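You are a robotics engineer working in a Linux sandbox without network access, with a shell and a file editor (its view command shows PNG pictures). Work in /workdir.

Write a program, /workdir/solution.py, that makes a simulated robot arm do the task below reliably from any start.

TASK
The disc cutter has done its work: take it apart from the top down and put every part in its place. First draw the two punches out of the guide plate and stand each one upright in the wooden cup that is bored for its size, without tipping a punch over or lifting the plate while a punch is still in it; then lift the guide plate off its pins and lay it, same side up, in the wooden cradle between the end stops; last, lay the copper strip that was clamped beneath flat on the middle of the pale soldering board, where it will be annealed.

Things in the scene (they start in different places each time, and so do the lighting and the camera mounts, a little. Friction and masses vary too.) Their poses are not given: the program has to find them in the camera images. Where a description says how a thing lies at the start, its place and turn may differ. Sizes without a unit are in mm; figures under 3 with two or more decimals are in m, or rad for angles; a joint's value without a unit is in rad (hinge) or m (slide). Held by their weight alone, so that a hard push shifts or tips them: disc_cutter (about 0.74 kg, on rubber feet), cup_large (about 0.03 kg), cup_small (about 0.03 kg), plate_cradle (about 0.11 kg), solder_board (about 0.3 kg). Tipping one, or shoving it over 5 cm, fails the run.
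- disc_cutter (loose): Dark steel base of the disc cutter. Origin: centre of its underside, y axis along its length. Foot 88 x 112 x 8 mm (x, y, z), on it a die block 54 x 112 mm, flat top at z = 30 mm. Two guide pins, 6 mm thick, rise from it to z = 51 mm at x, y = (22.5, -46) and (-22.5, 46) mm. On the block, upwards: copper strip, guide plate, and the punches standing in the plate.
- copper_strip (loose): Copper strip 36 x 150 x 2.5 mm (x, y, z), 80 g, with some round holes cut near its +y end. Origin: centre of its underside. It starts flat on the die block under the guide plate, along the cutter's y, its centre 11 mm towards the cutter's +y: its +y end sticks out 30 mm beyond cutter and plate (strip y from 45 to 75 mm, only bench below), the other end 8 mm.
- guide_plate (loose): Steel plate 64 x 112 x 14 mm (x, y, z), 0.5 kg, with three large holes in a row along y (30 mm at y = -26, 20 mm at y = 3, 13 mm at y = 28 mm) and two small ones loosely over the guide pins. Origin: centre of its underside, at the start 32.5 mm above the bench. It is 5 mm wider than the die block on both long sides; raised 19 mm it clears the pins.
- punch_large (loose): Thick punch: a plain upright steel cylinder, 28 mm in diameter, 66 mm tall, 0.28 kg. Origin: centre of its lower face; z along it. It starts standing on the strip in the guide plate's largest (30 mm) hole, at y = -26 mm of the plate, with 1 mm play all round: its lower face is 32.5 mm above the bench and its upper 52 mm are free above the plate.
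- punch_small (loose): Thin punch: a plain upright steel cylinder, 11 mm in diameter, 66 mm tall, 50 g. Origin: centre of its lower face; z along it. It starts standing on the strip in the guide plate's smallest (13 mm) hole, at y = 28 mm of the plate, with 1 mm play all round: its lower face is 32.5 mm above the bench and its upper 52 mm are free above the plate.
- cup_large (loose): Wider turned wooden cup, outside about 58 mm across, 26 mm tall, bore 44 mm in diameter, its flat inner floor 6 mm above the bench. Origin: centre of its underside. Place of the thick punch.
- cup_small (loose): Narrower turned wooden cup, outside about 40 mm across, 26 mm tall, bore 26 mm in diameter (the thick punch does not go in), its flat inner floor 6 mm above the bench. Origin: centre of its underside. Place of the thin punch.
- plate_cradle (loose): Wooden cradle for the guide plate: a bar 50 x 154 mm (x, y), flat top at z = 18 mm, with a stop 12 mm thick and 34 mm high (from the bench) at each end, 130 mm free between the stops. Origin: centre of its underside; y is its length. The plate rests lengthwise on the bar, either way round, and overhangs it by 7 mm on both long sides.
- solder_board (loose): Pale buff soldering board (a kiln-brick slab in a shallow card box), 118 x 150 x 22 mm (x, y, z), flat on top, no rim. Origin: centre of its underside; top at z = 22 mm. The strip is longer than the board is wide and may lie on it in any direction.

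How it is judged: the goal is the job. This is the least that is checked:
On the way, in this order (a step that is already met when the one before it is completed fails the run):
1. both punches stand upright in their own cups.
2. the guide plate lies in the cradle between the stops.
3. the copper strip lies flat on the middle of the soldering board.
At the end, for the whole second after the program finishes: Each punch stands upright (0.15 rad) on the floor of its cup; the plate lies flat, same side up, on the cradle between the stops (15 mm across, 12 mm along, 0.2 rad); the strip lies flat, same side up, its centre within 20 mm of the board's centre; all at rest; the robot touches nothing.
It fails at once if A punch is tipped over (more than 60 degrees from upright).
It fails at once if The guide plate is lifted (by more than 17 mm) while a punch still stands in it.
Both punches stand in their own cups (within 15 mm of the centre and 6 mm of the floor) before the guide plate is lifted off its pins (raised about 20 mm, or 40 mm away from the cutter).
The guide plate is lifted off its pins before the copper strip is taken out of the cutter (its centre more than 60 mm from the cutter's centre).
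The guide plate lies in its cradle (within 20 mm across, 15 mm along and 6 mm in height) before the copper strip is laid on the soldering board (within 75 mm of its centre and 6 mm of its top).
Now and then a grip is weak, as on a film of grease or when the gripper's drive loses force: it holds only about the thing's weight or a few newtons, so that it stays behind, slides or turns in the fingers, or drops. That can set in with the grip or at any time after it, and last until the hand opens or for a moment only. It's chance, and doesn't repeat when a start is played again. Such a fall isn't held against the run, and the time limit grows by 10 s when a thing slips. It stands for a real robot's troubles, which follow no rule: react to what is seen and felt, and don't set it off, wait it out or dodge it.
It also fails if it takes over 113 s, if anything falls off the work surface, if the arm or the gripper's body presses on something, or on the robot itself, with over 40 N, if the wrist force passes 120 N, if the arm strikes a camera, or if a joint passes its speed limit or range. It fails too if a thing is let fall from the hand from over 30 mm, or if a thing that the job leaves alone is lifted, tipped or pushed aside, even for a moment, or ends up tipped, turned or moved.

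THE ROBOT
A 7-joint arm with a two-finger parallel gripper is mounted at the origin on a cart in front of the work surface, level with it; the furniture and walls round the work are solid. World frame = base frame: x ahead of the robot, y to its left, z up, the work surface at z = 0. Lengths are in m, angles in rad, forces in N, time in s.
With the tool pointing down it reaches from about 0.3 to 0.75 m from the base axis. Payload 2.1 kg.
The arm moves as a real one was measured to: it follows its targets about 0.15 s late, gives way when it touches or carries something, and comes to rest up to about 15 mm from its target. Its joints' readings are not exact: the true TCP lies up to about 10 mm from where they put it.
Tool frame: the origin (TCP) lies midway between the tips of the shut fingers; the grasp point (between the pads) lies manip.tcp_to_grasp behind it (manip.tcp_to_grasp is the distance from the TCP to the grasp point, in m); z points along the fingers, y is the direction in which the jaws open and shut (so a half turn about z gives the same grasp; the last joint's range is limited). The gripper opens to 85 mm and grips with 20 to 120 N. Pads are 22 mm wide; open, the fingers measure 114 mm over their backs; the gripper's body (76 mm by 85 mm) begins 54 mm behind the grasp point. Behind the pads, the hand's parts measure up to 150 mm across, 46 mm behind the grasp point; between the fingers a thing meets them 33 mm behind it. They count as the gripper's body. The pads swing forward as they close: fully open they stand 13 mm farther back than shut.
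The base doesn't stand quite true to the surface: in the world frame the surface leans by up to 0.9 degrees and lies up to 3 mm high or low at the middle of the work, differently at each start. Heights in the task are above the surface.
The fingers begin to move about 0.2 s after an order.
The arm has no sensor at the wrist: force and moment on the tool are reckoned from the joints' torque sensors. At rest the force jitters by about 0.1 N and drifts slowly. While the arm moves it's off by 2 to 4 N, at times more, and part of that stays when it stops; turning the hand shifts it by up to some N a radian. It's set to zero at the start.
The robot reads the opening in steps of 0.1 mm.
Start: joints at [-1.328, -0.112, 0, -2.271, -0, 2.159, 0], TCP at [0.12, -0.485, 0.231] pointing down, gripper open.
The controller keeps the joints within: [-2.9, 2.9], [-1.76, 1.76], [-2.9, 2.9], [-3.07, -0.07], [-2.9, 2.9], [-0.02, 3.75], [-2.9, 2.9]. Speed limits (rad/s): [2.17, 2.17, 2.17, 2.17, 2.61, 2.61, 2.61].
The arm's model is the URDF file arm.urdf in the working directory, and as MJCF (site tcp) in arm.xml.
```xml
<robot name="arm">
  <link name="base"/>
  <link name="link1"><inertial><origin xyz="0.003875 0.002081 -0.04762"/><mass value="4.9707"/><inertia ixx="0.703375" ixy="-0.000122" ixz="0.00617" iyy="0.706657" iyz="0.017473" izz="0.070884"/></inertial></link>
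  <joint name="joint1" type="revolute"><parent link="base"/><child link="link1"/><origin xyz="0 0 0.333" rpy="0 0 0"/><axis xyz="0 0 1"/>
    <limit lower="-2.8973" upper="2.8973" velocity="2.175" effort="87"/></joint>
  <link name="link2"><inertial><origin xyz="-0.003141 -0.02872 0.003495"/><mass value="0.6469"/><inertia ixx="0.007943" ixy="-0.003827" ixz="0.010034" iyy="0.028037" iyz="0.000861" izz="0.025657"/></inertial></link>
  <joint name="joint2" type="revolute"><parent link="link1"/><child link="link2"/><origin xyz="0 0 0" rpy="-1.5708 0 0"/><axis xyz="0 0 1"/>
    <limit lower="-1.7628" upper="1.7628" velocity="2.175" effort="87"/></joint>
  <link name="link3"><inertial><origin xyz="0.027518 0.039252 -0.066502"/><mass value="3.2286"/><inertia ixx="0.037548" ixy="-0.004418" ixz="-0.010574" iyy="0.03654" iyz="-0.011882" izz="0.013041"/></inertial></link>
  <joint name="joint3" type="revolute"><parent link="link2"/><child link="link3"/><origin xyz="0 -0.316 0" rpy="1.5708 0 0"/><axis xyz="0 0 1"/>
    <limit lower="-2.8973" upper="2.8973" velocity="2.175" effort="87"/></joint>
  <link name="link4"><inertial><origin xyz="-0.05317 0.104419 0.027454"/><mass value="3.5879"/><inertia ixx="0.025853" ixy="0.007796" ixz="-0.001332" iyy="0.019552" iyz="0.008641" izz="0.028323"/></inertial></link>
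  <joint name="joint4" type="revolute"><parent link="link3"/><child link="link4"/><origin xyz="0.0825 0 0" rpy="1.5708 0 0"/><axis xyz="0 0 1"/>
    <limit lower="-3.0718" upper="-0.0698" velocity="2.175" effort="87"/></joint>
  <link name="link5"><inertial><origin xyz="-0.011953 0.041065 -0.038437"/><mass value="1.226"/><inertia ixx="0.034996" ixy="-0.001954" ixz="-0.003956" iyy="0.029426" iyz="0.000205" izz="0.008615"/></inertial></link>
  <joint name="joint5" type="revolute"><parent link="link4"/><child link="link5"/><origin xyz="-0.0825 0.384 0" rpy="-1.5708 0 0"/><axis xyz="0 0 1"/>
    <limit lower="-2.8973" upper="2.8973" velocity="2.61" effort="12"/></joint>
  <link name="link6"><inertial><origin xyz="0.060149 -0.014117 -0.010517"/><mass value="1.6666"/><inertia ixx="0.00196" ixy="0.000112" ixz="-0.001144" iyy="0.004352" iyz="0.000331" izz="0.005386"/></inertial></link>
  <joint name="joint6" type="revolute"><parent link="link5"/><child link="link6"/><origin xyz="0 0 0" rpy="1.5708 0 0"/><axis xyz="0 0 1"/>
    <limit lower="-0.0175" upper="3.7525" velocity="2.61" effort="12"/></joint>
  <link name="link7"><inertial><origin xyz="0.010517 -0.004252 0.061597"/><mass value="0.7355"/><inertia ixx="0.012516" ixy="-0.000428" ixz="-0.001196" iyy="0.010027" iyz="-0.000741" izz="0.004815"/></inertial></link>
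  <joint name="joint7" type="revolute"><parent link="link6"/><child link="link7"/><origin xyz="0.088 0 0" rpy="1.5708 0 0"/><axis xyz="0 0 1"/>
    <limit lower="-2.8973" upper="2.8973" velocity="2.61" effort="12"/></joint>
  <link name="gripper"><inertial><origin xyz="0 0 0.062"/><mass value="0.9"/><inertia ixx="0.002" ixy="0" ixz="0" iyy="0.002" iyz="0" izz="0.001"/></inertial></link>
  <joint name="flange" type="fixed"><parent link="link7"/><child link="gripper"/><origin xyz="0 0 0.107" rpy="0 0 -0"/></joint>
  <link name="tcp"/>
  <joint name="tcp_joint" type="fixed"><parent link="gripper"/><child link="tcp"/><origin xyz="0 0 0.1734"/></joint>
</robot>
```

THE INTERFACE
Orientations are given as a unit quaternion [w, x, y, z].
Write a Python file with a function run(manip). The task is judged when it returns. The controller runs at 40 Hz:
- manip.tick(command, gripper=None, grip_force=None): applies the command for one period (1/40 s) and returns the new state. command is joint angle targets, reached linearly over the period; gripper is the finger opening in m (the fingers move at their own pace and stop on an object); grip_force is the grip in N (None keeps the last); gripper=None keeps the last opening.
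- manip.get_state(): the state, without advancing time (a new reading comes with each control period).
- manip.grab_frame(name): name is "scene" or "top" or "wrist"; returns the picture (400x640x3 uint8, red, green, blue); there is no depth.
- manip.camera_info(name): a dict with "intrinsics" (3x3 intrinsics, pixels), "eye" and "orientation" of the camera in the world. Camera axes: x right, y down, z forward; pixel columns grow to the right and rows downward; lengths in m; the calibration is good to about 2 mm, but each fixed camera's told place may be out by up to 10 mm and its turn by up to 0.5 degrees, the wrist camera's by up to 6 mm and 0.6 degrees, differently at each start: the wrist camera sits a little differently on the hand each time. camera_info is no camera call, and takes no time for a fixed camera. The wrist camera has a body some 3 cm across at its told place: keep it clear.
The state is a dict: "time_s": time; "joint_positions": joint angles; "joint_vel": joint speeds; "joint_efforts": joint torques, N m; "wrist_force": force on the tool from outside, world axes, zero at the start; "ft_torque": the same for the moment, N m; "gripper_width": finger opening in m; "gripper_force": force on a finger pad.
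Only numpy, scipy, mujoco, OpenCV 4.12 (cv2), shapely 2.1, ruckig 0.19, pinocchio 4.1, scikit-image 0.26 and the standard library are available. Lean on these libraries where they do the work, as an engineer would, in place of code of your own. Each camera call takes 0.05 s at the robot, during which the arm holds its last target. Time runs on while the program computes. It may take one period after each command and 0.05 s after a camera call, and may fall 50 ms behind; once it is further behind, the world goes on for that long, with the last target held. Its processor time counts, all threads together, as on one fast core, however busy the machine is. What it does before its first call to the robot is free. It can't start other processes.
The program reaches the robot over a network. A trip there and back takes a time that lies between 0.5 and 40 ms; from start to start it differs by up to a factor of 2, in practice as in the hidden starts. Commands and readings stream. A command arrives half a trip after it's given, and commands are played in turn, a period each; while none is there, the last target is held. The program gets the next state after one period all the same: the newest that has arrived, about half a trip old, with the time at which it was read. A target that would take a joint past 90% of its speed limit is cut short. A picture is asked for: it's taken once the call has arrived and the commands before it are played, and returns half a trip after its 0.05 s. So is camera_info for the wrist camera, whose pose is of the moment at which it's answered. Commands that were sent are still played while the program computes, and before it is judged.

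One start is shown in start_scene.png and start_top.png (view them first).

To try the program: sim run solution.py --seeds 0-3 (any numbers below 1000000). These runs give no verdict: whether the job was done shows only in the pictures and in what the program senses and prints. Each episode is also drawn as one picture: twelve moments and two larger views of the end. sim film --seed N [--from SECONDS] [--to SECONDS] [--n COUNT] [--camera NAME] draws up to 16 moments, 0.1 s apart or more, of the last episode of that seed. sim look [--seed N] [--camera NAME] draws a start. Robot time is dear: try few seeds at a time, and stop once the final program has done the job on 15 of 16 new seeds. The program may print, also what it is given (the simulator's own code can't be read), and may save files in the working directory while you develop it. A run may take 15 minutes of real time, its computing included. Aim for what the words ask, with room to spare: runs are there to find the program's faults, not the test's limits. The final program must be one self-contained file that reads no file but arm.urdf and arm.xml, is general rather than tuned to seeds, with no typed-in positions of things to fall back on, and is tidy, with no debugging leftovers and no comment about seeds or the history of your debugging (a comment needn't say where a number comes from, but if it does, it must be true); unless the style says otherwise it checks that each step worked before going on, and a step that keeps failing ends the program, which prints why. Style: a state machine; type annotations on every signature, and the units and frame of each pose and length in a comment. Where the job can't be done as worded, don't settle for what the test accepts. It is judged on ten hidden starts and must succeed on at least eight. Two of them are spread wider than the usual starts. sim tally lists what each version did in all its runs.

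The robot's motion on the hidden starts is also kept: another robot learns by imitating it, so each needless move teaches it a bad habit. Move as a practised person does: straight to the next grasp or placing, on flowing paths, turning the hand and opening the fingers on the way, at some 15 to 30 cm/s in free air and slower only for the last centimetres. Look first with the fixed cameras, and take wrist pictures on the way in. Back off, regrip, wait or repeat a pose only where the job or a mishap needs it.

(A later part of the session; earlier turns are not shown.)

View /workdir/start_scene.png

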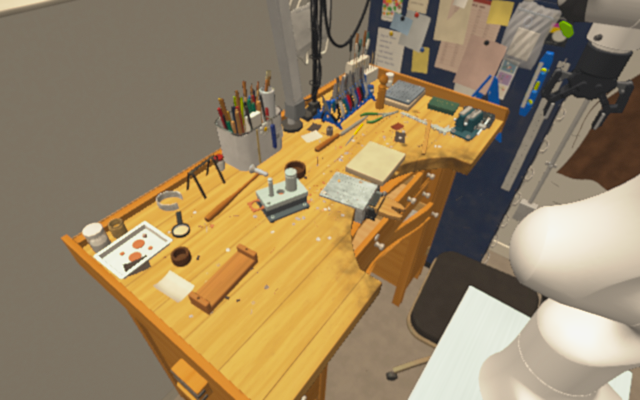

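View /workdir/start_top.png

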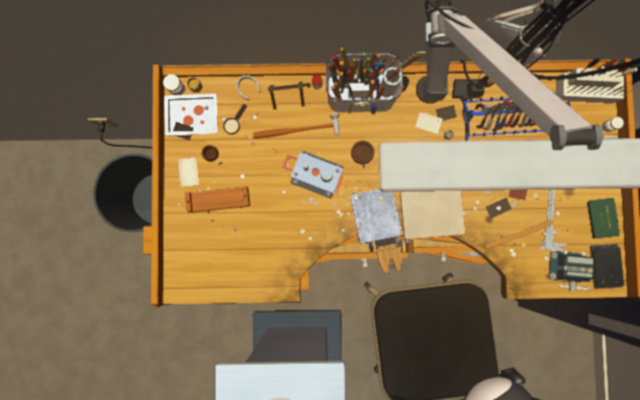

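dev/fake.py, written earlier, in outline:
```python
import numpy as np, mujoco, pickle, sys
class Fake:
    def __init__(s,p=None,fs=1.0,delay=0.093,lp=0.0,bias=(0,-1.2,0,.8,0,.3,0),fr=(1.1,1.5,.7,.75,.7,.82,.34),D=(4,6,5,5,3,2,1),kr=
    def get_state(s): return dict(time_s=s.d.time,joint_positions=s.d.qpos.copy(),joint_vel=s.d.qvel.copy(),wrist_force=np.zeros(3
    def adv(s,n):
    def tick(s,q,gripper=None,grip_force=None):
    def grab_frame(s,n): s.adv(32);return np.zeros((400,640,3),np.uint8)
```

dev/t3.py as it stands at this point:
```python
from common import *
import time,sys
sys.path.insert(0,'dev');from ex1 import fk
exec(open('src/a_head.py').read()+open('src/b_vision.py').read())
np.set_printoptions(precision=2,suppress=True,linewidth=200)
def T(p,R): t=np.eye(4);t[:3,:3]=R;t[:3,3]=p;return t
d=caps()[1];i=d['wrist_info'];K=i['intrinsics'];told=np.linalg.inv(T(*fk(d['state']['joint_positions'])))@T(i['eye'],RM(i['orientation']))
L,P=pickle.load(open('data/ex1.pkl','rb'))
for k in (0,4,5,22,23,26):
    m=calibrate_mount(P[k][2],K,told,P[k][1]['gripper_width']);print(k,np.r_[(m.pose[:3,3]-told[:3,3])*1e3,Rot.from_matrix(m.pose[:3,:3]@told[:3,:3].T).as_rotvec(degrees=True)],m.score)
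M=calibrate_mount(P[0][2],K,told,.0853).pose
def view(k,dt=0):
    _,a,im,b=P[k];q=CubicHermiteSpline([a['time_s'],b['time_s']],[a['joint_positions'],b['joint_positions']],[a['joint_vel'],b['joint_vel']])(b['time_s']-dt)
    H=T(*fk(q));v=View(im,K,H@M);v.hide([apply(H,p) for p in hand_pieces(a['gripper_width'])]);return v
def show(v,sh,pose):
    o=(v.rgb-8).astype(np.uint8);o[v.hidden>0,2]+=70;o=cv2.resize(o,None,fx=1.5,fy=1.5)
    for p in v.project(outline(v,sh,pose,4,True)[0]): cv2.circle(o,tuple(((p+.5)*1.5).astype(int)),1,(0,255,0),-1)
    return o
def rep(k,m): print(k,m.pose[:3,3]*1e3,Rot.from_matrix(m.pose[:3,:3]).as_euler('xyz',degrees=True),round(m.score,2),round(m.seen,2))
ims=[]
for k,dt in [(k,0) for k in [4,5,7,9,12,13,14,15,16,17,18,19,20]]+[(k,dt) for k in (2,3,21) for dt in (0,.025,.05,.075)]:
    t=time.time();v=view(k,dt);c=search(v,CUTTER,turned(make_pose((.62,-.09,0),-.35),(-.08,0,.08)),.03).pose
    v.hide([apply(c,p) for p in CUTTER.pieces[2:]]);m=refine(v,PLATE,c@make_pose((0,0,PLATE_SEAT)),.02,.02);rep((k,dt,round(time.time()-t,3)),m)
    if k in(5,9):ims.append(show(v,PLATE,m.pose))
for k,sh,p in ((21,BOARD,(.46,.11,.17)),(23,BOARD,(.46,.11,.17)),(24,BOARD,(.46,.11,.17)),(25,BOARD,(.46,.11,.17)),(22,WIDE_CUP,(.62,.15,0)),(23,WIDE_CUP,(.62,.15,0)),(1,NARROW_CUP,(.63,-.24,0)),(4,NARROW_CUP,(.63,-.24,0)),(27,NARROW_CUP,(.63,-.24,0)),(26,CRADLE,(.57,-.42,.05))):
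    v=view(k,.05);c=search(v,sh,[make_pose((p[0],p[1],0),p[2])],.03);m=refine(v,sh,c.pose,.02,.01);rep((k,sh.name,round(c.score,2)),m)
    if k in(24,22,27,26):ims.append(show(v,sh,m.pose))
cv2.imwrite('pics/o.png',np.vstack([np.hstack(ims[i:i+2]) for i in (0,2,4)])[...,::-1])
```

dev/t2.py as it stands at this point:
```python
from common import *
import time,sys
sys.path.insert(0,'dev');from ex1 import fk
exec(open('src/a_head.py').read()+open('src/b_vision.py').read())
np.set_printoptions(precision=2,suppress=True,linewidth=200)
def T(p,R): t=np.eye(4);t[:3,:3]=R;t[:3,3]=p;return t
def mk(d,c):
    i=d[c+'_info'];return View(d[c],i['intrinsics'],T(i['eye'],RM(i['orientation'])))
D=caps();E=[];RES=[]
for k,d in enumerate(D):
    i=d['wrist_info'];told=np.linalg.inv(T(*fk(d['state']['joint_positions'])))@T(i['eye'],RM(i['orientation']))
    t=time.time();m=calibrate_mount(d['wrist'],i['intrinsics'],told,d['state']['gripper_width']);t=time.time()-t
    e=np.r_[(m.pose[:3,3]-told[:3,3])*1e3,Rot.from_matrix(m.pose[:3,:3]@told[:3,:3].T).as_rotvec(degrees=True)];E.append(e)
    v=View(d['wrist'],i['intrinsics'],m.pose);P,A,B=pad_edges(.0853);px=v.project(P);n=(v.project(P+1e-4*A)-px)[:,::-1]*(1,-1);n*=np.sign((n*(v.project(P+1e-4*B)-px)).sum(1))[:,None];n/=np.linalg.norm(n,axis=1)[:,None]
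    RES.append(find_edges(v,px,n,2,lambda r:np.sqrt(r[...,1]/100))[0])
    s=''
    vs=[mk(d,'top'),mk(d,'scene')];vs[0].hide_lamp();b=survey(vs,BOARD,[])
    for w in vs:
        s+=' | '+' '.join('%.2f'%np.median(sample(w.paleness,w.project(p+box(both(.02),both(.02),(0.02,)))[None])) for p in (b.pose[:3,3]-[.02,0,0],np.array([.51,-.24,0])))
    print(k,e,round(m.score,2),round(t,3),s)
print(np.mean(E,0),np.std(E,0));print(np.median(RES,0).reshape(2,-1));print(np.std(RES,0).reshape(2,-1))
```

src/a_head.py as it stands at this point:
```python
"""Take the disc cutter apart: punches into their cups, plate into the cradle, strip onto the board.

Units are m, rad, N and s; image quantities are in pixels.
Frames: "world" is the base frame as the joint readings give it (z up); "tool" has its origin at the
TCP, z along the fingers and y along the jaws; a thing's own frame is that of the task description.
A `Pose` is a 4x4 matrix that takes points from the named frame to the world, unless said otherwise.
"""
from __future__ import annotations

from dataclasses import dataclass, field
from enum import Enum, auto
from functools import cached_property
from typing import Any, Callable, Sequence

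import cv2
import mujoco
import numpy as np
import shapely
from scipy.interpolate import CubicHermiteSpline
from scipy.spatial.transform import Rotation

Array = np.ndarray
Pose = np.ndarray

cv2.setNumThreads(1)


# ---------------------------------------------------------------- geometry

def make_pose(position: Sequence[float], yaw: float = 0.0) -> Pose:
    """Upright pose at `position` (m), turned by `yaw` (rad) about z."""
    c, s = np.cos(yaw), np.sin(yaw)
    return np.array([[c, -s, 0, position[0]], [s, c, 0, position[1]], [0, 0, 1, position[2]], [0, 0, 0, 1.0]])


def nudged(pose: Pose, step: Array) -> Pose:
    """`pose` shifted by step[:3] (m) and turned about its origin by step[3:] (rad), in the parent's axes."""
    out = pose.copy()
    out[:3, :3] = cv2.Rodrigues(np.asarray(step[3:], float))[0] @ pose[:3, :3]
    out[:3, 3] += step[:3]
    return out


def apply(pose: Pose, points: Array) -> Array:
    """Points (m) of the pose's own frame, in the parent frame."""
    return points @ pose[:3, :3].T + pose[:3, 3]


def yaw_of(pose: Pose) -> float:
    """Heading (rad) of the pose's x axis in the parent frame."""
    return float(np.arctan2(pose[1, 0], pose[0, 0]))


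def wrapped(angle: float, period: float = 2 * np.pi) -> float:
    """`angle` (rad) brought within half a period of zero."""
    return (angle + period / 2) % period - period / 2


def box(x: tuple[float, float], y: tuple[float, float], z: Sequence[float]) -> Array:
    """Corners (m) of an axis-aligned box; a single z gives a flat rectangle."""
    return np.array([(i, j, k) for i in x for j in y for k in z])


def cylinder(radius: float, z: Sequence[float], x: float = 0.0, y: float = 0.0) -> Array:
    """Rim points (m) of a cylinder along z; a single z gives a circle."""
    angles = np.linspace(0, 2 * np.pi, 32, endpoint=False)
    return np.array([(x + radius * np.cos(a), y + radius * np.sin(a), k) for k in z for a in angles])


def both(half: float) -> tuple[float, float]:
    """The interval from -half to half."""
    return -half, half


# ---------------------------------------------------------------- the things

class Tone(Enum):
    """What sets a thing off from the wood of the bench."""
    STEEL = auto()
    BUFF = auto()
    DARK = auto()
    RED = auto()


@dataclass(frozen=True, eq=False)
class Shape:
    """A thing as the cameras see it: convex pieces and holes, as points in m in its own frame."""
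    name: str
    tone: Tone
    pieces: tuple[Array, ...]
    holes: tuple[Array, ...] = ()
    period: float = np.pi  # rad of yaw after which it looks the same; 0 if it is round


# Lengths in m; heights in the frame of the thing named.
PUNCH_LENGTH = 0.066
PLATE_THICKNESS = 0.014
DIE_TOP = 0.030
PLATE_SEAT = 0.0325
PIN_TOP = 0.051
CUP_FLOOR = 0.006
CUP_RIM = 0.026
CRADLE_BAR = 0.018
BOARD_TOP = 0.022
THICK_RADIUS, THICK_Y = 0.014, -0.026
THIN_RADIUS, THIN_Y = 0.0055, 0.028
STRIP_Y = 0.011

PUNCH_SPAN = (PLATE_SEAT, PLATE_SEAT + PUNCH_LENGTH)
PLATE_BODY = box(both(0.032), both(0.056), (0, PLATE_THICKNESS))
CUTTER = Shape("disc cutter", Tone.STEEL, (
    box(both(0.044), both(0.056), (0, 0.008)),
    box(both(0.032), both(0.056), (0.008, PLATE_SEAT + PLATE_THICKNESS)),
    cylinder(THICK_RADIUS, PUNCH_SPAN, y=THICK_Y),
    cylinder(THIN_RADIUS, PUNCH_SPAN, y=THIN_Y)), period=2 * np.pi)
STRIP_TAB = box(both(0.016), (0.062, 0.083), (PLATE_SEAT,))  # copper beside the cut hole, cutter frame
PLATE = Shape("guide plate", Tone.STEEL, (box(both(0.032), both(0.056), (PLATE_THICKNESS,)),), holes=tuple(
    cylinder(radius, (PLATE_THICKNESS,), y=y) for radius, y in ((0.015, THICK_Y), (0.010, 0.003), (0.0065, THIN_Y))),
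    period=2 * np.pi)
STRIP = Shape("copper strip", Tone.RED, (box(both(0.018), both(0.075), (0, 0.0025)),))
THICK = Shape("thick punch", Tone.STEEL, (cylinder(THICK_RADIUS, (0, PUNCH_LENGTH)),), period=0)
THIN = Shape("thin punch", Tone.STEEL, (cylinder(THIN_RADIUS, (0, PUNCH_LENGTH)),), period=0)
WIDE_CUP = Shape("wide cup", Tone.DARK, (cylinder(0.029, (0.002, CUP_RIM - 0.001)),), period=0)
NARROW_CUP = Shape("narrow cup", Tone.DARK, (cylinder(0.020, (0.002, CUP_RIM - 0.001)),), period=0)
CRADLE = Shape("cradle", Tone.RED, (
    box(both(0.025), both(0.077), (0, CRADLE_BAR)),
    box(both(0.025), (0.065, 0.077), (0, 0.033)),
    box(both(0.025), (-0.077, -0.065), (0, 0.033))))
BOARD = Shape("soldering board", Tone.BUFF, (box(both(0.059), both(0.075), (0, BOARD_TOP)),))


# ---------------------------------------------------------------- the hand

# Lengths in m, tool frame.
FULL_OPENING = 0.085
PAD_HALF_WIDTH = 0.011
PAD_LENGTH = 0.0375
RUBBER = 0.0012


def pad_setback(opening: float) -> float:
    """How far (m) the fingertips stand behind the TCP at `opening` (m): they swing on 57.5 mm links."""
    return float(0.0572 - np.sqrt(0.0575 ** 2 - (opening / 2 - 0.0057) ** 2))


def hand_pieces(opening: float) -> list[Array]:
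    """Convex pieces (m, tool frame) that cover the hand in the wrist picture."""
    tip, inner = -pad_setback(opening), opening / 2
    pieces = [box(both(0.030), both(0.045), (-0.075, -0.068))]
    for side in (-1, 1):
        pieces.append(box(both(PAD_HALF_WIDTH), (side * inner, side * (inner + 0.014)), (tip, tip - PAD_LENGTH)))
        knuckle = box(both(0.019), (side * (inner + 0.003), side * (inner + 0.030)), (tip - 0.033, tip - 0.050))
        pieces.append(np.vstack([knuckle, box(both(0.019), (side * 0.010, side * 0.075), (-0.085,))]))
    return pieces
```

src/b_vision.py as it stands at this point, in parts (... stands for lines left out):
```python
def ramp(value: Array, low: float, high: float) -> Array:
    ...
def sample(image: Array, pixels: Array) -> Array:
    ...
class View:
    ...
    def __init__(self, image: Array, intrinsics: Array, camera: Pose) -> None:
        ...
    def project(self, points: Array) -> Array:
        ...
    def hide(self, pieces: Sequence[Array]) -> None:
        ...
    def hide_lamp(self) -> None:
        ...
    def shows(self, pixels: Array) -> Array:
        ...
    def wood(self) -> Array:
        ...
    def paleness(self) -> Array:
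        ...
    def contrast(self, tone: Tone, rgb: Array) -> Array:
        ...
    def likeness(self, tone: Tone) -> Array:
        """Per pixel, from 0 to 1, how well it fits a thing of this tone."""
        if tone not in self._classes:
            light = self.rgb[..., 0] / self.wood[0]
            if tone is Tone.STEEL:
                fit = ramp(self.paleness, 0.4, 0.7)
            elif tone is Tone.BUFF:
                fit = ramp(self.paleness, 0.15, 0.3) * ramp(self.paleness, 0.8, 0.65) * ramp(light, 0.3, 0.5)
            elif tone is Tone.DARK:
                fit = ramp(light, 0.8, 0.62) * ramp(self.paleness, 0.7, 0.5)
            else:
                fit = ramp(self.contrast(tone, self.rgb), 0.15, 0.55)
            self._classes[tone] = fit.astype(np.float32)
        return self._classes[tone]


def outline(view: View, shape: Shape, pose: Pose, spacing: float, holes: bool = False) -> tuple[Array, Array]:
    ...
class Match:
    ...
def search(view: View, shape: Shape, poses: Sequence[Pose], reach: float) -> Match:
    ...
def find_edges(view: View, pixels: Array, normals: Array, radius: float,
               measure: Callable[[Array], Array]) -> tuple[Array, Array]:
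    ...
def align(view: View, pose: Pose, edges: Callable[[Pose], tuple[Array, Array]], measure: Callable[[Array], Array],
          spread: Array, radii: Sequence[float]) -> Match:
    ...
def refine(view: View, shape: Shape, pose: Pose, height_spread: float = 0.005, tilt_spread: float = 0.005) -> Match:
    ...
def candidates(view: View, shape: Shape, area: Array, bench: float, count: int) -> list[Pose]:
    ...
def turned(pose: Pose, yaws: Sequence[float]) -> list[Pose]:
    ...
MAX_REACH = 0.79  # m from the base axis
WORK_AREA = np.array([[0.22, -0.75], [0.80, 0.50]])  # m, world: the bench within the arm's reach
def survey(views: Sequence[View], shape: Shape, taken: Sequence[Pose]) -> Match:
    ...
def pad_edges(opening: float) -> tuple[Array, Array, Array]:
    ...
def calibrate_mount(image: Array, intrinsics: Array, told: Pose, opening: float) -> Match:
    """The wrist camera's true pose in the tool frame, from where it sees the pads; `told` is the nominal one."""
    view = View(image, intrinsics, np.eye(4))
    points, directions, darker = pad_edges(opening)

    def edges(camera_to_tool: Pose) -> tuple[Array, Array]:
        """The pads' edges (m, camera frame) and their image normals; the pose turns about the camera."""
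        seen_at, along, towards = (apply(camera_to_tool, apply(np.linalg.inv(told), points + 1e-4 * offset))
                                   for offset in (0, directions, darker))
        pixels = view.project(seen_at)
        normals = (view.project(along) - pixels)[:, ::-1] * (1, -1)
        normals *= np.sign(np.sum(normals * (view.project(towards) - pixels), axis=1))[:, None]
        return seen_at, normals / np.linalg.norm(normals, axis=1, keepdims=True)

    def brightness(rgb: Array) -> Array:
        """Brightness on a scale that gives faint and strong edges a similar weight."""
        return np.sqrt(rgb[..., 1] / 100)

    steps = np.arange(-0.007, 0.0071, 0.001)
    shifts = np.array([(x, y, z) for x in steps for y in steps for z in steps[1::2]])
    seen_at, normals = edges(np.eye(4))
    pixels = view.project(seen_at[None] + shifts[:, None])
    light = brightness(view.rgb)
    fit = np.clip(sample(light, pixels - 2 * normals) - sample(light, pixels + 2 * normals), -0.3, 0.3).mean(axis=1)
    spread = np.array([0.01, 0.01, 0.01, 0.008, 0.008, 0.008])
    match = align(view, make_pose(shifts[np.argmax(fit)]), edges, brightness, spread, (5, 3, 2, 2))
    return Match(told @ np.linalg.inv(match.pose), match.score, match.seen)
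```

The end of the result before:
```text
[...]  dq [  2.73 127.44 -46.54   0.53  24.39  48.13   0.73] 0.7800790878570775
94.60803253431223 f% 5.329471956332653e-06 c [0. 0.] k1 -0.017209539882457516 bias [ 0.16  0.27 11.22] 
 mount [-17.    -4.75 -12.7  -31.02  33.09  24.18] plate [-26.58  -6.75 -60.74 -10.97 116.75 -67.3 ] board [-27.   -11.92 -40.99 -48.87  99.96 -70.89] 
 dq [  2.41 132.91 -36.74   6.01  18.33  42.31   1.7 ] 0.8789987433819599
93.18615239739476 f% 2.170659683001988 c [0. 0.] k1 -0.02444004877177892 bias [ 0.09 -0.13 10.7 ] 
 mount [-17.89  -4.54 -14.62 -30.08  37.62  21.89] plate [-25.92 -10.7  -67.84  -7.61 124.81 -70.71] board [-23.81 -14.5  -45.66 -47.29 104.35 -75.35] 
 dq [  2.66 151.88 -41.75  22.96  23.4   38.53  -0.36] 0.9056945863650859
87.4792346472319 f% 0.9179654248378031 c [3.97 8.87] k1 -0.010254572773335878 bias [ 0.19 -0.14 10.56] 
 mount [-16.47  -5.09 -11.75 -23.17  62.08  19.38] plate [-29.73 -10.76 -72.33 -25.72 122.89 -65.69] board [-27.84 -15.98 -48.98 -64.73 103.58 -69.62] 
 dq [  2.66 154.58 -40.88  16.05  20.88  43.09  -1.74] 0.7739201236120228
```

```bash
cd /workdir; cat > dev/t5.py <<'E'
exec(open('dev/t3.py').read().split('ims=[]')[0].replace('for k in (0,4,5,22,23,26):','for k in ():'))
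from scipy.optimize import least_squares
ks=[1,2,3,4,5,21,22,23,24,25,26,27];V={k:view(k,.055) for k in ks}
sift=cv2.SIFT_create(contrastThreshold=.01);F={}
def back(C,px,x=np.zeros(4)):
    u=(px-K[:2,2]-x[1:3])/(K[0,0]*(1+x[0]));u=u*(1+x[3]*(u**2).sum(1))[:,None];r=np.c_[u,np.ones(len(u))]@C[:3,:3].T
    return (C[:3,3]-r*(C[2,3]/r[:,2:]))[:,:2]
for k in ks:
    g=cv2.normalize(cv2.GaussianBlur(V[k].rgb[...,1]+V[k].rgb[...,2],(0,0),.7),None,0,255,cv2.NORM_MINMAX).astype(np.uint8)
    kp,de=sift.detectAndCompute(g,(V[k].hidden==0).astype(np.uint8));px=np.array([p.pt for p in kp])-.25;F[k]=(px,de)
ms=[]
for a in ks:
  for b in ks:
    if b<=a: continue
    mm=[m for m,n in cv2.BFMatcher().knnMatch(F[a][1],F[b][1],k=2) if m.distance<.7*n.distance]
    if len(mm)<10: continue
    pa=F[a][0][[m.queryIdx for m in mm]];pb=F[b][0][[m.trainIdx for m in mm]];A=back(V[a].camera,pa);B=back(V[b].camera,pb)
    g=(np.linalg.norm(A-B,axis=1)<.02)&(A[:,0]>.5)&(A[:,0]<.73)&(A[:,1]<.27)&(np.hypot(A[:,0]-.62,A[:,1]+.1)>.09)&(np.hypot(A[:,0]-.51,A[:,1]+.25)>.09)
    if g.sum()<6: continue
    ms.append((a,b,pa[g],pb[g]));print(a,b,g.sum(),np.median((A-B)[g],0)*1e3)
def res(x,sig):
    C={k:nudged(V[k].camera,x[4+6*i:10+6*i]) for i,k in enumerate(ks)}
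    return np.r_[np.concatenate([(back(C[a],pa,x)-back(C[b],pb,x)).ravel() for a,b,pa,pb in ms])*1e3,x/sig*.2]
for a,b,c in((1e-5,1e-3,1e-5),(1e-5,1e-3,.1),(.02,3,.1)):
    sig=np.r_[a,b,b,c,np.tile([.005]*3+[.01]*3,len(ks))]
    r=least_squares(res,sig*0,x_scale=sig,args=(sig,),loss='soft_l1',f_scale=.3);r=least_squares(res,r.x,x_scale=sig,args=(sig,),loss='cauchy',f_scale=.3);x=r.x
    print(r.cost,x[0]*100,x[1:3],'%.4f'%x[3],np.median(abs(r.fun)))
print(np.c_[ks,x[4:].reshape(-1,6)*1e3])
E
OMP_NUM_THREADS=1 python dev/t5.py
```

```text
1 2 69 [-1.3  3.5]
1 3 14 [-4.92  5.34]
1 4 8 [-4.7   8.16]
1 26 55 [6.03 0.57]
1 27 52 [0.03 4.9 ]
2 3 34 [-3.42  1.9 ]
2 4 13 [-3.39  4.86]
2 5 8 [-3.43  3.94]
2 26 34 [ 7.93 -3.14]
2 27 65 [1.53 1.76]
3 4 30 [0.21 2.83]
3 5 22 [0.56 1.33]
3 27 30 [ 4.95 -0.47]
4 5 39 [ 0.34 -1.11]
4 21 27 [-1.92 -0.35]
4 27 13 [ 4.83 -3.97]
5 21 30 [-2.41  0.6 ]
21 22 31 [-4.94  5.93]
21 23 9 [-10.48  -2.65]
21 24 8 [-9.88 -4.56]
21 25 14 [-10.17  -1.81]
22 23 24 [-4.63 -7.2 ]
22 24 12 [-5.32 -8.67]
22 25 33 [-4.76 -6.85]
23 24 40 [-0.68 -1.23]
23 25 74 [0.17 0.41]
24 25 28 [0.97 1.85]
26 27 12 [-5.94  4.97]
8.56189891252118 2.918576485326455e-10 [0. 0.] -0.0000 0.00022967009749574885
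8.73323914828362 3.3203292062186024e-10 [ 0. -0.] -0.0002 0.0002480506071100841
8.73323912635135 0.0013284900310904257 [ 0. -0.] -0.0002 0.00024811084509135384
[[   1.    146.03  162.4  -339.57   -0.      0.     -0.  ]
 [   2.     97.38  106.98 -333.16    0.      0.     -0.  ]
 [   3.     21.58   34.16 -319.62    0.     -0.      0.  ]
 [   4.    -24.48   -0.67 -309.42   -0.      0.      0.01]
 [   5.    -25.8    -0.54 -268.41    0.      0.     -0.  ]
 [  21.    -30.59  -81.96 -267.84    0.      0.     -0.01]
 [  22.    -28.48 -238.61 -270.37    0.      0.      0.01]
 [  23.    169.3  -202.41 -257.32    0.      0.     -0.  ]
 [  24.    172.81 -201.7  -201.78    0.      0.     -0.  ]
 [  25.    169.94 -202.3  -276.87    0.     -0.     -0.  ]
 [  26.     74.13  326.06 -278.43    0.     -0.      0.  ]
 [  27.      3.14  161.55 -268.      0.     -0.     -0.  ]]
```

```bash
cd /workdir; python - <<'E'
s=open('dev/t5.py').read().replace(";print(a,b,g.sum(),np.median((A-B)[g],0)*1e3)","")
s=s[:s.index('def res')]+'''
def Q(k,dt):
    _,a,im,b=P[k];return CubicHermiteSpline([a['time_s'],b['time_s']],[a['joint_positions'],b['joint_positions']],[a['joint_vel'],b['joint_vel']])(b['time_s']-dt)
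def res(x,sig):
    Mm=nudged(M,x[4:10]);W=nudged(np.eye(4),np.r_[0,0,x[10:13],0])
    C={k:nudged(W@T(*fk(Q(k,.055+x[20])+x[13:20]))@Mm,x[21+6*i:27+6*i]) for i,k in enumerate(ks)}
    return np.r_[np.concatenate([(back(C[a],pa,x)-back(C[b],pb,x)).ravel()*.55/(C[a][2,3]+C[b][2,3]) for a,b,pa,pb in ms])*1e3,x/sig*.3]
for a,b,c,e in((1e-5,1e-3,1e-5,1e-6),(1e-5,1e-3,.1,1e-6),(.02,3,.1,1e-6),(.02,3,.1,.0005)):
    sig=np.r_[a,b,b,c,[.001]*3,[.006]*3,.01,.01,.01,[.007]*7,.01,np.tile([e]*3+[e*2]*3,len(ks))]
    r=least_squares(res,sig*0,x_scale=sig,args=(sig,),loss='soft_l1',f_scale=.5,max_nfev=25);x=r.x
    print(r.cost,x[0]*100,x[1:3],'%.4f'%x[3],np.median(abs(r.fun)),'\\n mount',x[4:10]*1e3,'plane',x[10:13]*1e3,'dq',x[13:21]*1e3)
print(np.c_[ks,x[21:].reshape(-1,6)*1e3])
'''
open('dev/t5.py','w').write(s)
E
OMP_NUM_THREADS=1 python dev/t5.py
```

```text
466.9213874839541 3.512712829145126e-05 [0. 0.] -0.0000 0.4725235778706918 
 mount [ 0.82 -0.83  1.   -2.83 -2.82  4.15] plane [ -7.06 -11.76  -6.35] dq [14.92  8.46  4.17  8.25 17.47 -7.24  9.78  0.29]
466.7232501439154 4.18236169300928e-05 [0. 0.] -0.0012 0.4701285199276344 
 mount [ 0.78 -0.76  0.45 -2.58 -2.9   4.2 ] plane [ -7.92 -11.51  -7.5 ] dq [15.01  8.88  4.42  8.19 17.55 -7.03  9.53  0.31]
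463.4073438710204 0.7945191402337324 [0.76 2.35] -0.0032 0.46727952091861447 
 mount [ 1.59 -1.29 -1.35 -1.46 -0.52  3.69] plane [ -5.71 -13.88 -16.81] dq [14.17 26.11  5.68 15.23 16.62 -9.51 10.22  0.13]
267.2923592395442 62.26408419384192 [-27.43 111.14] -0.0023 0.21041326386922823 
 mount [-28.31   1.22  -0.16 -23.34 169.11  -4.73] plane [ 184.02  -51.86 -131.58] dq [  4.13 282.54 -16.76 116.15  57.35   1.66 -12.51   8.38]
[[  1.     1.07   0.11   0.33  -0.8   -3.6   16.76]
 [  2.     3.83   1.77   6.32   1.14   0.07   9.55]
 [  3.    -0.73   0.59   9.89   0.61   0.9    3.14]
 [  4.    -4.04   0.32  10.1   -1.27   1.55  -1.6 ]
 [  5.     1.26  -4.99  -7.69  -0.21  -0.62  -0.37]
 [ 21.     1.12  -2.06  -0.31  -1.36  -1.85  -3.57]
 [ 22.    -0.99   0.53  10.98   0.76   4.94   0.42]
 [ 23.     0.22  -0.39  -2.79  -0.52   0.37   0.25]
 [ 24.     0.74  -5.32 -29.29   0.54   0.18  -0.45]
 [ 25.    -7.5    1.16   9.6    0.91  -1.59  -0.76]
 [ 26.    -0.95   9.66 -16.6    1.42   0.23   0.48]
 [ 27.    -0.14  -5.94 -13.25  -3.02   0.54  -8.22]]
```

```bash
cd /workdir; python - <<'E'
s=open('src/a_head.py').read()
s=s.replace("pieces = [box(both(0.030), both(0.045), (-0.075, -0.068))]","pieces = [box(both(0.015), both(0.045), (-0.075, -0.062))]")
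s=s.replace("knuckle = box(both(0.019), (side * (inner + 0.003), side * (inner + 0.030)), (tip - 0.033, tip - 0.050))","knuckle = box(both(0.015), (side * (inner + 0.003), side * (inner + 0.028)), (tip - 0.035, tip - 0.050))")
s=s.replace("box(both(0.019), (side * 0.010, side * 0.075), (-0.085,))","box(both(0.019), (side * 0.012, side * 0.070), (-0.085,))")
s=s.replace("RUBBER = 0.0012","RUBBER = 0.0012  # thickness of the pads' black facing")
open('src/a_head.py','w').write(s)
s=open('src/b_vision.py').read()
s=s.replace("ramp(self.paleness, 0.8, 0.65)","ramp(self.paleness, 0.92, 0.76)")
s=s.replace('''        """Brightness on a scale that gives faint and strong edges a similar weight."""
        return np.sqrt(rgb[..., 1] / 100)''','''        """Light along each profile, relative to its brightest spot."""
        return (rgb[..., 1] / rgb[..., 1].max(axis=1, keepdims=True)) ** 2''').replace("light = brightness(view.rgb)","light = np.sqrt(view.rgb[..., 1] / 100)")
open('src/b_vision.py','w').write(s)
s=open('dev/t2.py').read().replace("lambda r:np.sqrt(r[...,1]/100)","lambda r:(r[...,1]/r[...,1].max(1,keepdims=True))**2");open('dev/t2.py','w').write(s)
E
OMP_NUM_THREADS=1 python dev/t2.py | cut -c1-200 | tail -16
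cat > src/c_arm.py <<'E'

# ---------------------------------------------------------------- the arm

PERIOD = 0.025  # s
TOOL_DOWN = np.diag([1.0, -1.0, -1.0])
JOINT_LOW = np.array([-2.87, -1.74, -2.87, -3.05, -2.87, 0.0, -2.87])  # rad
JOINT_HIGH = np.array([2.87, 1.74, 2.87, -0.09, 2.87, 3.72, 2.87])
MAX_JOINT_STEP = 1.6 * PERIOD  # rad per period

# How the arm follows its targets: springs and dampers in the joints and at the TCP, and joint friction (SI units).
JOINT_STIFFNESS = np.diag([40.0, 30, 50, 25, 35, 25, 10])
JOINT_DAMPING = np.diag([4.5, 6, 5, 5, 3, 2, 1])
TCP_STIFFNESS = np.diag([750.0, 750, 750, 13, 13, 13])
TCP_DAMPING = np.diag([35.0, 35, 35, 2, 2, 2])
JOINT_FRICTION = np.array([1.1, 1.5, 0.7, 0.73, 0.7, 0.82, 0.34])
DEAD_TIME = 0.10  # s from a target's period to the reading that answers it
SHUTTER_LEAD = 0.055  # s by which a picture is older than the reading that comes with it

AIR_SPEED = 0.27  # m/s
NEAR_SPEED = 0.11
TOUCH_SPEED = 0.025
TURN_SPEED = 1.1  # rad/s
RAMP_TIME = 0.4  # s to reach full speed


def tool_pose(coordinates: Array) -> Pose:
    """Tool pose from tool coordinates: x, y, z (m, world) and yaw, pitch, roll (rad) from pointing down."""
    pose = make_pose(coordinates[:3])
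    pose[:3, :3] = Rotation.from_euler("ZYX", coordinates[3:]).as_matrix() @ TOOL_DOWN
    return pose


def tool_coordinates(pose: Pose) -> Array:
    """The inverse of `tool_pose`, with the yaw (rad) that keeps the last joint nearest its middle."""
    yaw, pitch, roll = Rotation.from_matrix(pose[:3, :3] @ TOOL_DOWN).as_euler("ZYX")
    bearing = np.arctan2(pose[1, 3], pose[0, 3])
    return np.r_[pose[:3, 3], bearing + wrapped(yaw - bearing), pitch, roll]


def upward(height: float) -> Array:
    """A change of tool coordinates straight up by `height` (m)."""
    return np.array([0, 0, height, 0, 0, 0.0])


@dataclass
class Stroke:
    """A smooth change of the tool coordinates. Strokes overlap and add up, which rounds the path's corners."""
    change: Array  # m and rad
    start: float  # s on the arm's clock
    speed: float  # m/s
    duration: float = field(init=False)  # s

    def __post_init__(self) -> None:
        cruise = max(np.linalg.norm(self.change[:3]) / self.speed, abs(self.change[3:]).max() / TURN_SPEED)
        ramp_time = RAMP_TIME * min(1.0, np.sqrt(self.speed / AIR_SPEED))
        self.duration = max(0.3, cruise + ramp_time if cruise > ramp_time else 2 * np.sqrt(cruise * ramp_time))
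        self._ramp = min(ramp_time, self.duration / 2)

    @property
    def end(self) -> float:
        """Time (s) at which it is complete."""
        return self.start + self.duration

    def share(self, time: Array | float) -> Array:
        """How much of the change (0 to 1) is made by `time` (s)."""
        t = np.clip(time - self.start, 0, self.duration)
        edge = np.minimum(t, self.duration - t)
        within = np.minimum(edge, self._ramp)
        covered = (within - self._ramp / np.pi * np.sin(np.pi * within / self._ramp)) / 2 + edge - within
        covered = covered / (self.duration - self._ramp)
        return np.where(t < self.duration / 2, covered, 1 - covered)

    def time_of(self, share: float) -> float:
        """Time (s) at which `share` of the change is made."""
        times = np.linspace(self.start, self.end, 50)
        return float(np.interp(share, self.share(times), times))


class Arm:
    """Plays strokes of the tool, making up for the arm's lag, friction and load, and takes the pictures."""

    def __init__(self, manip: Any) -> None:
        self.manip = manip
        self.model = mujoco.MjModel.from_xml_path("arm.xml")
        self.data = mujoco.MjData(self.model)
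        self.state = manip.get_state()
        self.joints = np.array(self.state["joint_positions"])  # rad, where the strokes want the arm now
        self.command = self.joints.copy()
        self.origin = tool_coordinates(self.forward(self.joints))  # tool coordinates before the pending strokes
        self.strokes: list[Stroke] = []
        self.clock = 0.0  # s
        self.history = [(self.state["time_s"], self.joints.copy())]
        self.trim = np.zeros(7)  # N m, learnt torque that the model lacks
        self.rub = np.zeros(7)  # N m, torque spent on friction
        self.load = 0.0  # N, weight made up for
        self.carried = 0.0  # N, weight in the hand
        self.yielding = False  # whether the tool touches something fixed, which it must not fight
        self.opening = FULL_OPENING  # m
        self.grip_force = 40.0  # N
        self.lag = np.zeros(6)  # m and rad, world axes: where the tool should be, less where it is
        self.intrinsics = np.eye(3)
        self.mount = np.eye(4)  # wrist camera in the tool frame

    def forward(self, joints: Array) -> Pose:
        """Tool pose at `joints` (rad)."""
        self.data.qpos[:] = joints
        mujoco.mj_kinematics(self.model, self.data)
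        mujoco.mj_comPos(self.model, self.data)
        pose = make_pose(self.data.site_xpos[0])
        pose[:3, :3] = self.data.site_xmat[0].reshape(3, 3)
        return pose

    def jacobian(self) -> Array:
        """TCP Jacobian (world axes) at the joints last given to `forward`."""
        jacobian = np.zeros((6, 7))
        mujoco.mj_jacSite(self.model, self.data, jacobian[:3], jacobian[3:], 0)
        return jacobian

    def inverse(self, pose: Pose, joints: Array, rounds: int = 2) -> Array:
        """Joints (rad) near `joints` for a tool pose; the third joint stays where it is."""
        for _ in range(rounds):
            now = self.forward(joints)
            error = np.r_[pose[:3, 3] - now[:3, 3], cv2.Rodrigues(pose[:3, :3] @ now[:3, :3].T)[0].ravel()]
            jacobian = self.jacobian() * (np.arange(7) != 2)
            step = jacobian.T @ np.linalg.solve(jacobian @ jacobian.T + 1e-5 * np.eye(6), error)
            joints = np.clip(joints + step / max(1.0, abs(step).max() / 0.3), JOINT_LOW, JOINT_HIGH)
        return joints

    @property
    def tool(self) -> Pose:
        """Tool pose as last read."""
        return self.forward(self.state["joint_positions"])

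    @property
    def width(self) -> float:
        """Finger opening (m) as last read."""
        return float(self.state["gripper_width"])

    @property
    def goal(self) -> Array:
        """Tool coordinates at which the pending strokes end."""
        return self.origin + sum((stroke.change for stroke in self.strokes), np.zeros(6))

    @property
    def end(self) -> float:
        """Time (s) at which the pending strokes end."""
        return max([self.clock] + [stroke.end for stroke in self.strokes])

    def planned(self, time: float) -> Array:
        """Tool coordinates wanted at `time` (s)."""
        return self.origin + sum((stroke.change * stroke.share(time) for stroke in self.strokes), np.zeros(6))

    def add(self, change: Array, speed: float, start: float = 0.0) -> Stroke:
        """Add a stroke at `speed` (m/s) that begins at `start` (s), or now."""
        self.strokes.append(Stroke(change, max(start, self.clock), speed))
        return self.strokes[-1]

    def halt(self) -> None:
        """Drop the pending strokes and brake smoothly."""
        here = self.planned(self.clock)
        velocity = (self.planned(self.clock + PERIOD) - here) / PERIOD
        braking = Stroke(velocity * 0.15, self.clock - 0.15, np.inf)
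        self.origin, self.strokes = here - braking.change / 2, [braking]

    def rest_here(self, press: float = 0.0) -> None:
        """Drop the pending strokes and stay where the tool is, aiming `press` (m) lower."""
        self.origin, self.strokes = tool_coordinates(self.tool) - upward(press), []
        self.joints = self.inverse(tool_pose(self.origin), self.joints)
        self.history = [(self.state["time_s"], self.joints)]

    def step(self, lead: float = 0.0) -> None:
        """Run one control period, aiming `lead` (s) ahead along the strokes."""
        self.clock += PERIOD
        for stroke in [stroke for stroke in self.strokes if stroke.end < self.clock - PERIOD]:
            self.origin = self.origin + stroke.change
        self.strokes = [stroke for stroke in self.strokes if stroke.end >= self.clock - PERIOD]
        before, self.joints, after = (self.inverse(tool_pose(self.planned(self.clock + lead + shift)), self.joints)
                                      for shift in (-PERIOD, 0, PERIOD))
        velocity = (after - before) / (2 * PERIOD)
        acceleration = (after - 2 * self.joints + before) / PERIOD ** 2

        times, targets = zip(*self.history)
        due = np.array([np.interp(self.state["time_s"] - DEAD_TIME, times, joint) for joint in zip(*targets)])
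        error = due - self.state["joint_positions"]
        self.forward(self.joints)
        jacobian = self.jacobian()
        self.lag = jacobian @ error
        stiffness = JOINT_STIFFNESS + jacobian.T @ TCP_STIFFNESS @ jacobian
        damping = JOINT_DAMPING + jacobian.T @ TCP_DAMPING @ jacobian
        inertial = np.zeros(7)
        mujoco.mj_crb(self.model, self.data)
        mujoco.mj_mulM(self.model, self.data, inertial, acceleration)

        urge = velocity
        if not self.yielding:
            urge = velocity + 2.0 * error
            calm = 1 / (1 + (np.linalg.norm(jacobian[:3] @ velocity) / 0.1) ** 2)
            self.trim = np.clip(self.trim + 2.0 * calm * PERIOD * stiffness @ error, -4, 4)
        self.rub += 0.6 * (0.9 * JOINT_FRICTION * np.tanh(urge / 0.008) - self.rub)
        self.load += float(np.clip(self.carried - self.load, -0.6, 0.6))
        torque = inertial + damping @ velocity + self.rub + self.trim + jacobian[2] * self.load
        wanted = np.clip(self.joints + np.linalg.solve(stiffness, torque), JOINT_LOW, JOINT_HIGH)
        self.command = self.command + np.clip(wanted - self.command, -MAX_JOINT_STEP, MAX_JOINT_STEP)
        self.state = self.manip.tick(self.command, self.opening, self.grip_force)
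        self.history = self.history[-11:] + [(self.state["time_s"] + lead, self.joints)]

    def run_until(self, time: float, stop: Callable[[], bool] = lambda: False) -> bool:
        """Play the strokes up to `time` (s); return whether `stop` cut that short."""
        while self.clock < time:
            self.step()
            if stop():
                return True
        return False

    def fixed_view(self, name: str) -> View:
        """A picture from a fixed camera."""
        info = self.manip.camera_info(name)
        view = View(self.manip.grab_frame(name), np.array(info["intrinsics"]), camera_pose(info))
        if name == "top":
            view.hide_lamp()
        return view

    def calibrate(self) -> bool:
        """Find how the wrist camera sits on the hand, which must be open and at rest; return whether that worked."""
        info = self.manip.camera_info("wrist")
        self.intrinsics = np.array(info["intrinsics"])
        told = np.linalg.inv(self.tool) @ camera_pose(info)
        match = calibrate_mount(self.manip.grab_frame("wrist"), self.intrinsics, told, self.width)
        self.mount = match.pose
        return match.score > 0.5

    def wrist_view(self) -> tuple[View, Pose]:
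        """A wrist picture taken in passing, with the hand masked out, and the tool pose at that moment."""
        self.step(lead=PERIOD)
        before = self.state
        image = self.manip.grab_frame("wrist")
        self.state = self.manip.get_state()
        states = (before, self.state)
        path = CubicHermiteSpline(*([state[key] for state in states]
                                    for key in ("time_s", "joint_positions", "joint_vel")))
        tool = self.forward(path(max(before["time_s"], self.state["time_s"] - SHUTTER_LEAD)))
        self.clock += 2 * PERIOD
        view = View(image, self.intrinsics, tool @ self.mount)
        view.hide([apply(tool, piece) for state in states for piece in hand_pieces(state["gripper_width"])])
        return view, tool


def camera_pose(info: dict[str, Any]) -> Pose:
    """A camera's pose from its `camera_info`."""
    pose = make_pose(info["eye"])
    pose[:3, :3] = Rotation.from_quat(np.roll(info["orientation"], -1)).as_matrix()
    return pose

E
cat > dev/t6.py <<'E'
import sys;sys.path.insert(0,'dev')
from fake import Fake
exec(''.join(open('src/'+f).read() for f in('a_head.py','b_vision.py','c_arm.py')))
np.set_printoptions(precision=1,suppress=True,linewidth=200)
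for kw in (dict(),dict(fs=.75,delay=.11),dict(fs=1.25,delay=.08)):
    f=Fake(**kw);a=Arm(f);print(kw)
    for g,sp in (([.6,-.05,.125,-1.9,0,0],AIR_SPEED),([.603,-.052,.06,-1.9,0,0],NEAR_SPEED),([.603,-.052,.11,-1.9,0,0],NEAR_SPEED),([.62,.2,.09,-1.9,0,0],AIR_SPEED),([.62,.2,.05,-1.9,0,0],NEAR_SPEED),([.62,.2,.035,-1.9,0,0],TOUCH_SPEED)):
        a.add(np.array(g)-a.goal,sp);E=[]
        def mon(): E.append(a.lag*1e3);return False
        a.run_until(a.end,mon);mx=abs(np.array(E)).max(0);o=[]
        for k in range(3): a.run_until(a.clock+.19);o.append((tool_coordinates(a.tool)-g)*1e3)
        print(mx,*o)
E
python dev/t6.py
```

```text
17 [ 3.77 -1.91  4.81 -0.3  -0.06 -0.22] 0.97 0.016  | 0.60 1.21 | 0.56 0.93
18 [-1.79 -3.6   1.44 -0.14  0.09 -0.22] 0.98 0.014  | 0.67 1.16 | 0.59 0.98
19 [-3.16  0.27  5.38 -0.14 -0.03 -0.16] 0.97 0.014  | 0.53 1.12 | 0.52 0.79
20 [ 0.7  -0.35  3.19  0.05 -0.13  0.14] 0.98 0.014  | 0.47 0.85 | 0.56 0.88
21 [ 2.21 -1.15  2.43 -0.29 -0.1   0.1 ] 0.97 0.014  | 0.59 1.08 | 0.67 1.03
22 [-0.65 -0.38  5.8  -0.27 -0.19 -0.12] 0.93 0.015  | 0.49 0.91 | 0.44 0.74
23 [-2.05 -0.23 -0.68 -0.06 -0.04  0.23] 0.99 0.02  | 0.66 1.17 | 0.66 1.07
[-0.56 -1.    2.32 -0.09 -0.08  0.05] [2.39 2.02 2.47 0.19 0.09 0.18]
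[[ 1.5   0.43  0.04  0.01 -0.01 -0.03 -0.03 -0.05 -0.09 -0.05  0.09  0.59  0.11 -0.28 -0.43 -0.37 -0.34 -0.38 -0.39 -0.35 -0.32 -0.36 -0.29 -0.32 -0.28 -0.29  1.84  0.49  0.05 -0.17 -0.17 -0.16
  -0.15 -0.15 -0.23 -0.16 -0.17 -0.21 -0.19 -0.21 -0.21 -0.22 -0.18 -0.25 -0.22 -0.25 -0.05 -0.04 -0.05 -0.03  0.01 -0.22]
 [ 0.52  0.06 -0.26 -0.25 -0.15 -0.04 -0.31 -0.34 -0.2  -0.02 -0.01  0.29 -0.05 -0.34 -0.39 -0.38 -0.41 -0.43 -0.47 -0.44 -0.45 -0.46 -0.47 -0.49 -0.47 -0.52  1.5   0.05 -0.31 -0.24 -0.25 -0.27
  -0.27 -0.28 -0.25 -0.23 -0.23 -0.29 -0.22 -0.24 -0.22 -0.23 -0.2  -0.21 -0.22 -0.21 -0.09 -0.1  -0.13 -0.13 -0.07  0.06]]
[[0.45 0.26 0.13 0.14 0.16 0.15 0.16 0.14 0.11 0.16 0.15 0.17 0.11 0.12 0.11 0.09 0.12 0.09 0.09 0.1  0.1  0.06 0.09 0.09 0.1  0.19 0.8  0.61 0.24 0.1  0.11 0.1  0.1  0.09 0.07 0.09 0.08 0.1  0.1
  0.08 0.13 0.11 0.13 0.13 0.13 0.15 0.14 0.14 0.14 0.16 0.31 0.18]
 [0.33 0.19 0.22 0.25 0.19 0.25 0.26 0.26 0.21 0.17 0.29 0.34 0.18 0.11 0.12 0.1  0.11 0.1  0.12 0.11 0.11 0.12 0.1  0.1  0.13 0.2  0.51 0.39 0.12 0.09 0.06 0.06 0.06 0.09 0.08 0.06 0.07 0.07 0.06
  0.05 0.08 0.08 0.09 0.09 0.1  0.09 0.21 0.2  0.2  0.15 0.23 0.27]]
{}
[2.1 0.9 2.7 7.9 5.9 3.9] [-0.8 -0.3 -0.8  1.8 -0.  -0.1] [-0.5 -0.4 -0.6  1.8  0.1  0.4] [-0.3 -0.4 -0.4  1.8  0.2  0.9]
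[0.6 1.2 0.7 0.2 2.5 1.8] [ 0.4  1.1  0.6  1.5 -0.5 -2. ] [ 0.2  0.6  0.4  0.5 -0.6 -2.4] [ 0.1  0.5  0.3  0.5 -0.5 -2.1]
[0.8 0.5 1.1 0.4 3.  0.5] [-0.2  0.2 -0.6 -0.   0.6  3. ] [-0.2  0.1 -0.4 -0.2  0.5  2.5] [-0.1  0.1 -0.2 -0.2  0.4  2.2]
[0.6 1.6 1.1 0.7 2.2 3. ] [ 0.  -1.4  0.4 -1.5 -0.7 -0.6] [-0.  -1.2  0.4 -1.3 -0.6 -0.7] [-0.1 -0.8  0.4 -0.7 -0.3 -0.9]
[0.7 0.8 0.8 0.1 1.3 0.7] [ 0.6 -0.1  0.  -0.1 -0.5 -1.4] [ 0.4 -0.  -0.1  0.1 -0.7 -1.6] [ 0.3 -0.  -0.2  0.2 -0.8 -1.8]
[0.3 0.1 0.5 0.5 2.1 0.3] [-0.1 -0.1  0.1  0.3  0.6  0.1] [-0.1 -0.   0.1  0.3  0.6  0.1] [-0.1 -0.   0.1  0.3  0.6  0.1]
{'fs': 0.75, 'delay': 0.11}
[2.  2.  2.6 3.7 8.1 3.4] [ 1.1  1.5 -1.2  0.4 -0.2 -0.9] [ 0.1  1.  -0.   2.   0.3  1.3] [0.2 0.6 0.2 1.2 0.4 1.7]
[0.2 0.6 1.  0.2 2.5 1.2] [-0.1  0.4 -0.8 -0.2  0.3  1.1] [-0.3  0.3 -0.9 -0.4 -0.   0.3] [-0.1  0.2 -0.8 -0.4  0.   0.7]
[0.6 0.2 0.8 0.2 3.1 0.5] [ 0.3  0.1  1.1 -0.6 -0.3 -0.6] [ 0.3  0.   0.7 -0.7 -0.   0.5] [ 0.3  0.   0.7 -0.7 -0.   0.4]
[0.9 4.  1.4 1.3 3.5 0.8] [ 0.3  0.6 -0.6  0.7 -1.  -1. ] [ 0.1  0.6 -0.1  0.7 -0.7 -0.6] [ 0.1  0.6 -0.   0.7 -0.6 -0.5]
[0.2 0.6 1.2 1.4 5.2 0.7] [-0.6  0.1 -0.5  0.4  0.7  1.3] [-0.5  0.1  0.1  0.2 -0.4 -0.1] [-0.5  0.   0.1  0.2 -0.4 -0.1]
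[0.5 0.2 0.7 0.5 2.3 0.2] [ 0.2  0.1 -0.4 -0.   0.4  0.9] [ 0.2  0.1 -0.4 -0.   0.4  0.9] [ 0.2  0.1 -0.4 -0.   0.4  0.9]
{'fs': 1.25, 'delay': 0.08}
[ 4.1  2.7  3.5 14.  10.   4.3] [-1.7 -1.8 -0.   5.   1.1  4.6] [-1.2 -1.4  0.4  3.6  0.8  3.4] [-0.6 -0.8  0.1  2.6  0.7  2.6]
[1.6 1.  1.4 0.6 5.7 2.7] [-0.2  1.   1.3  2.7 -0.8 -3.5] [ 0.   1.   1.4  2.6 -0.5 -2.6] [ 0.2  1.   1.4  2.6 -0.4 -2.1]
[2.6 1.  3.  0.3 4.2 2.6] [ 1.7  0.4 -1.9  2.   0.2  1.4] [ 1.5  0.1 -1.5  1.5  0.1  1.1] [ 1.4  0.1 -1.1  1.4  0.1  1.1]
[ 2.2  2.8  2.9  0.4  2.3 10.2] [-1.  -2.9  1.3 -6.7  1.   1.8] [-0.5 -1.7  0.6 -5.3  1.3  1.6] [-0.2 -1.   0.2 -4.4  1.5  1.6]
[1.5 1.1 1.2 1.2 5.  4.4] [-0.7 -0.5  1.2 -3.6 -1.8 -3.1] [-0.4 -0.3  1.3 -3.3 -1.2 -2.2] [-0.3 -0.2  1.3 -3.3 -0.8 -1.8]
[0.3 0.2 1.8 0.6 2.  3.3] [ 0.   0.1  0.5 -1.8  0.6  0. ] [ 0.   0.1  0.5 -1.5  0.6  0. ] [ 0.   0.1  0.5 -1.5  0.6  0. ]
```

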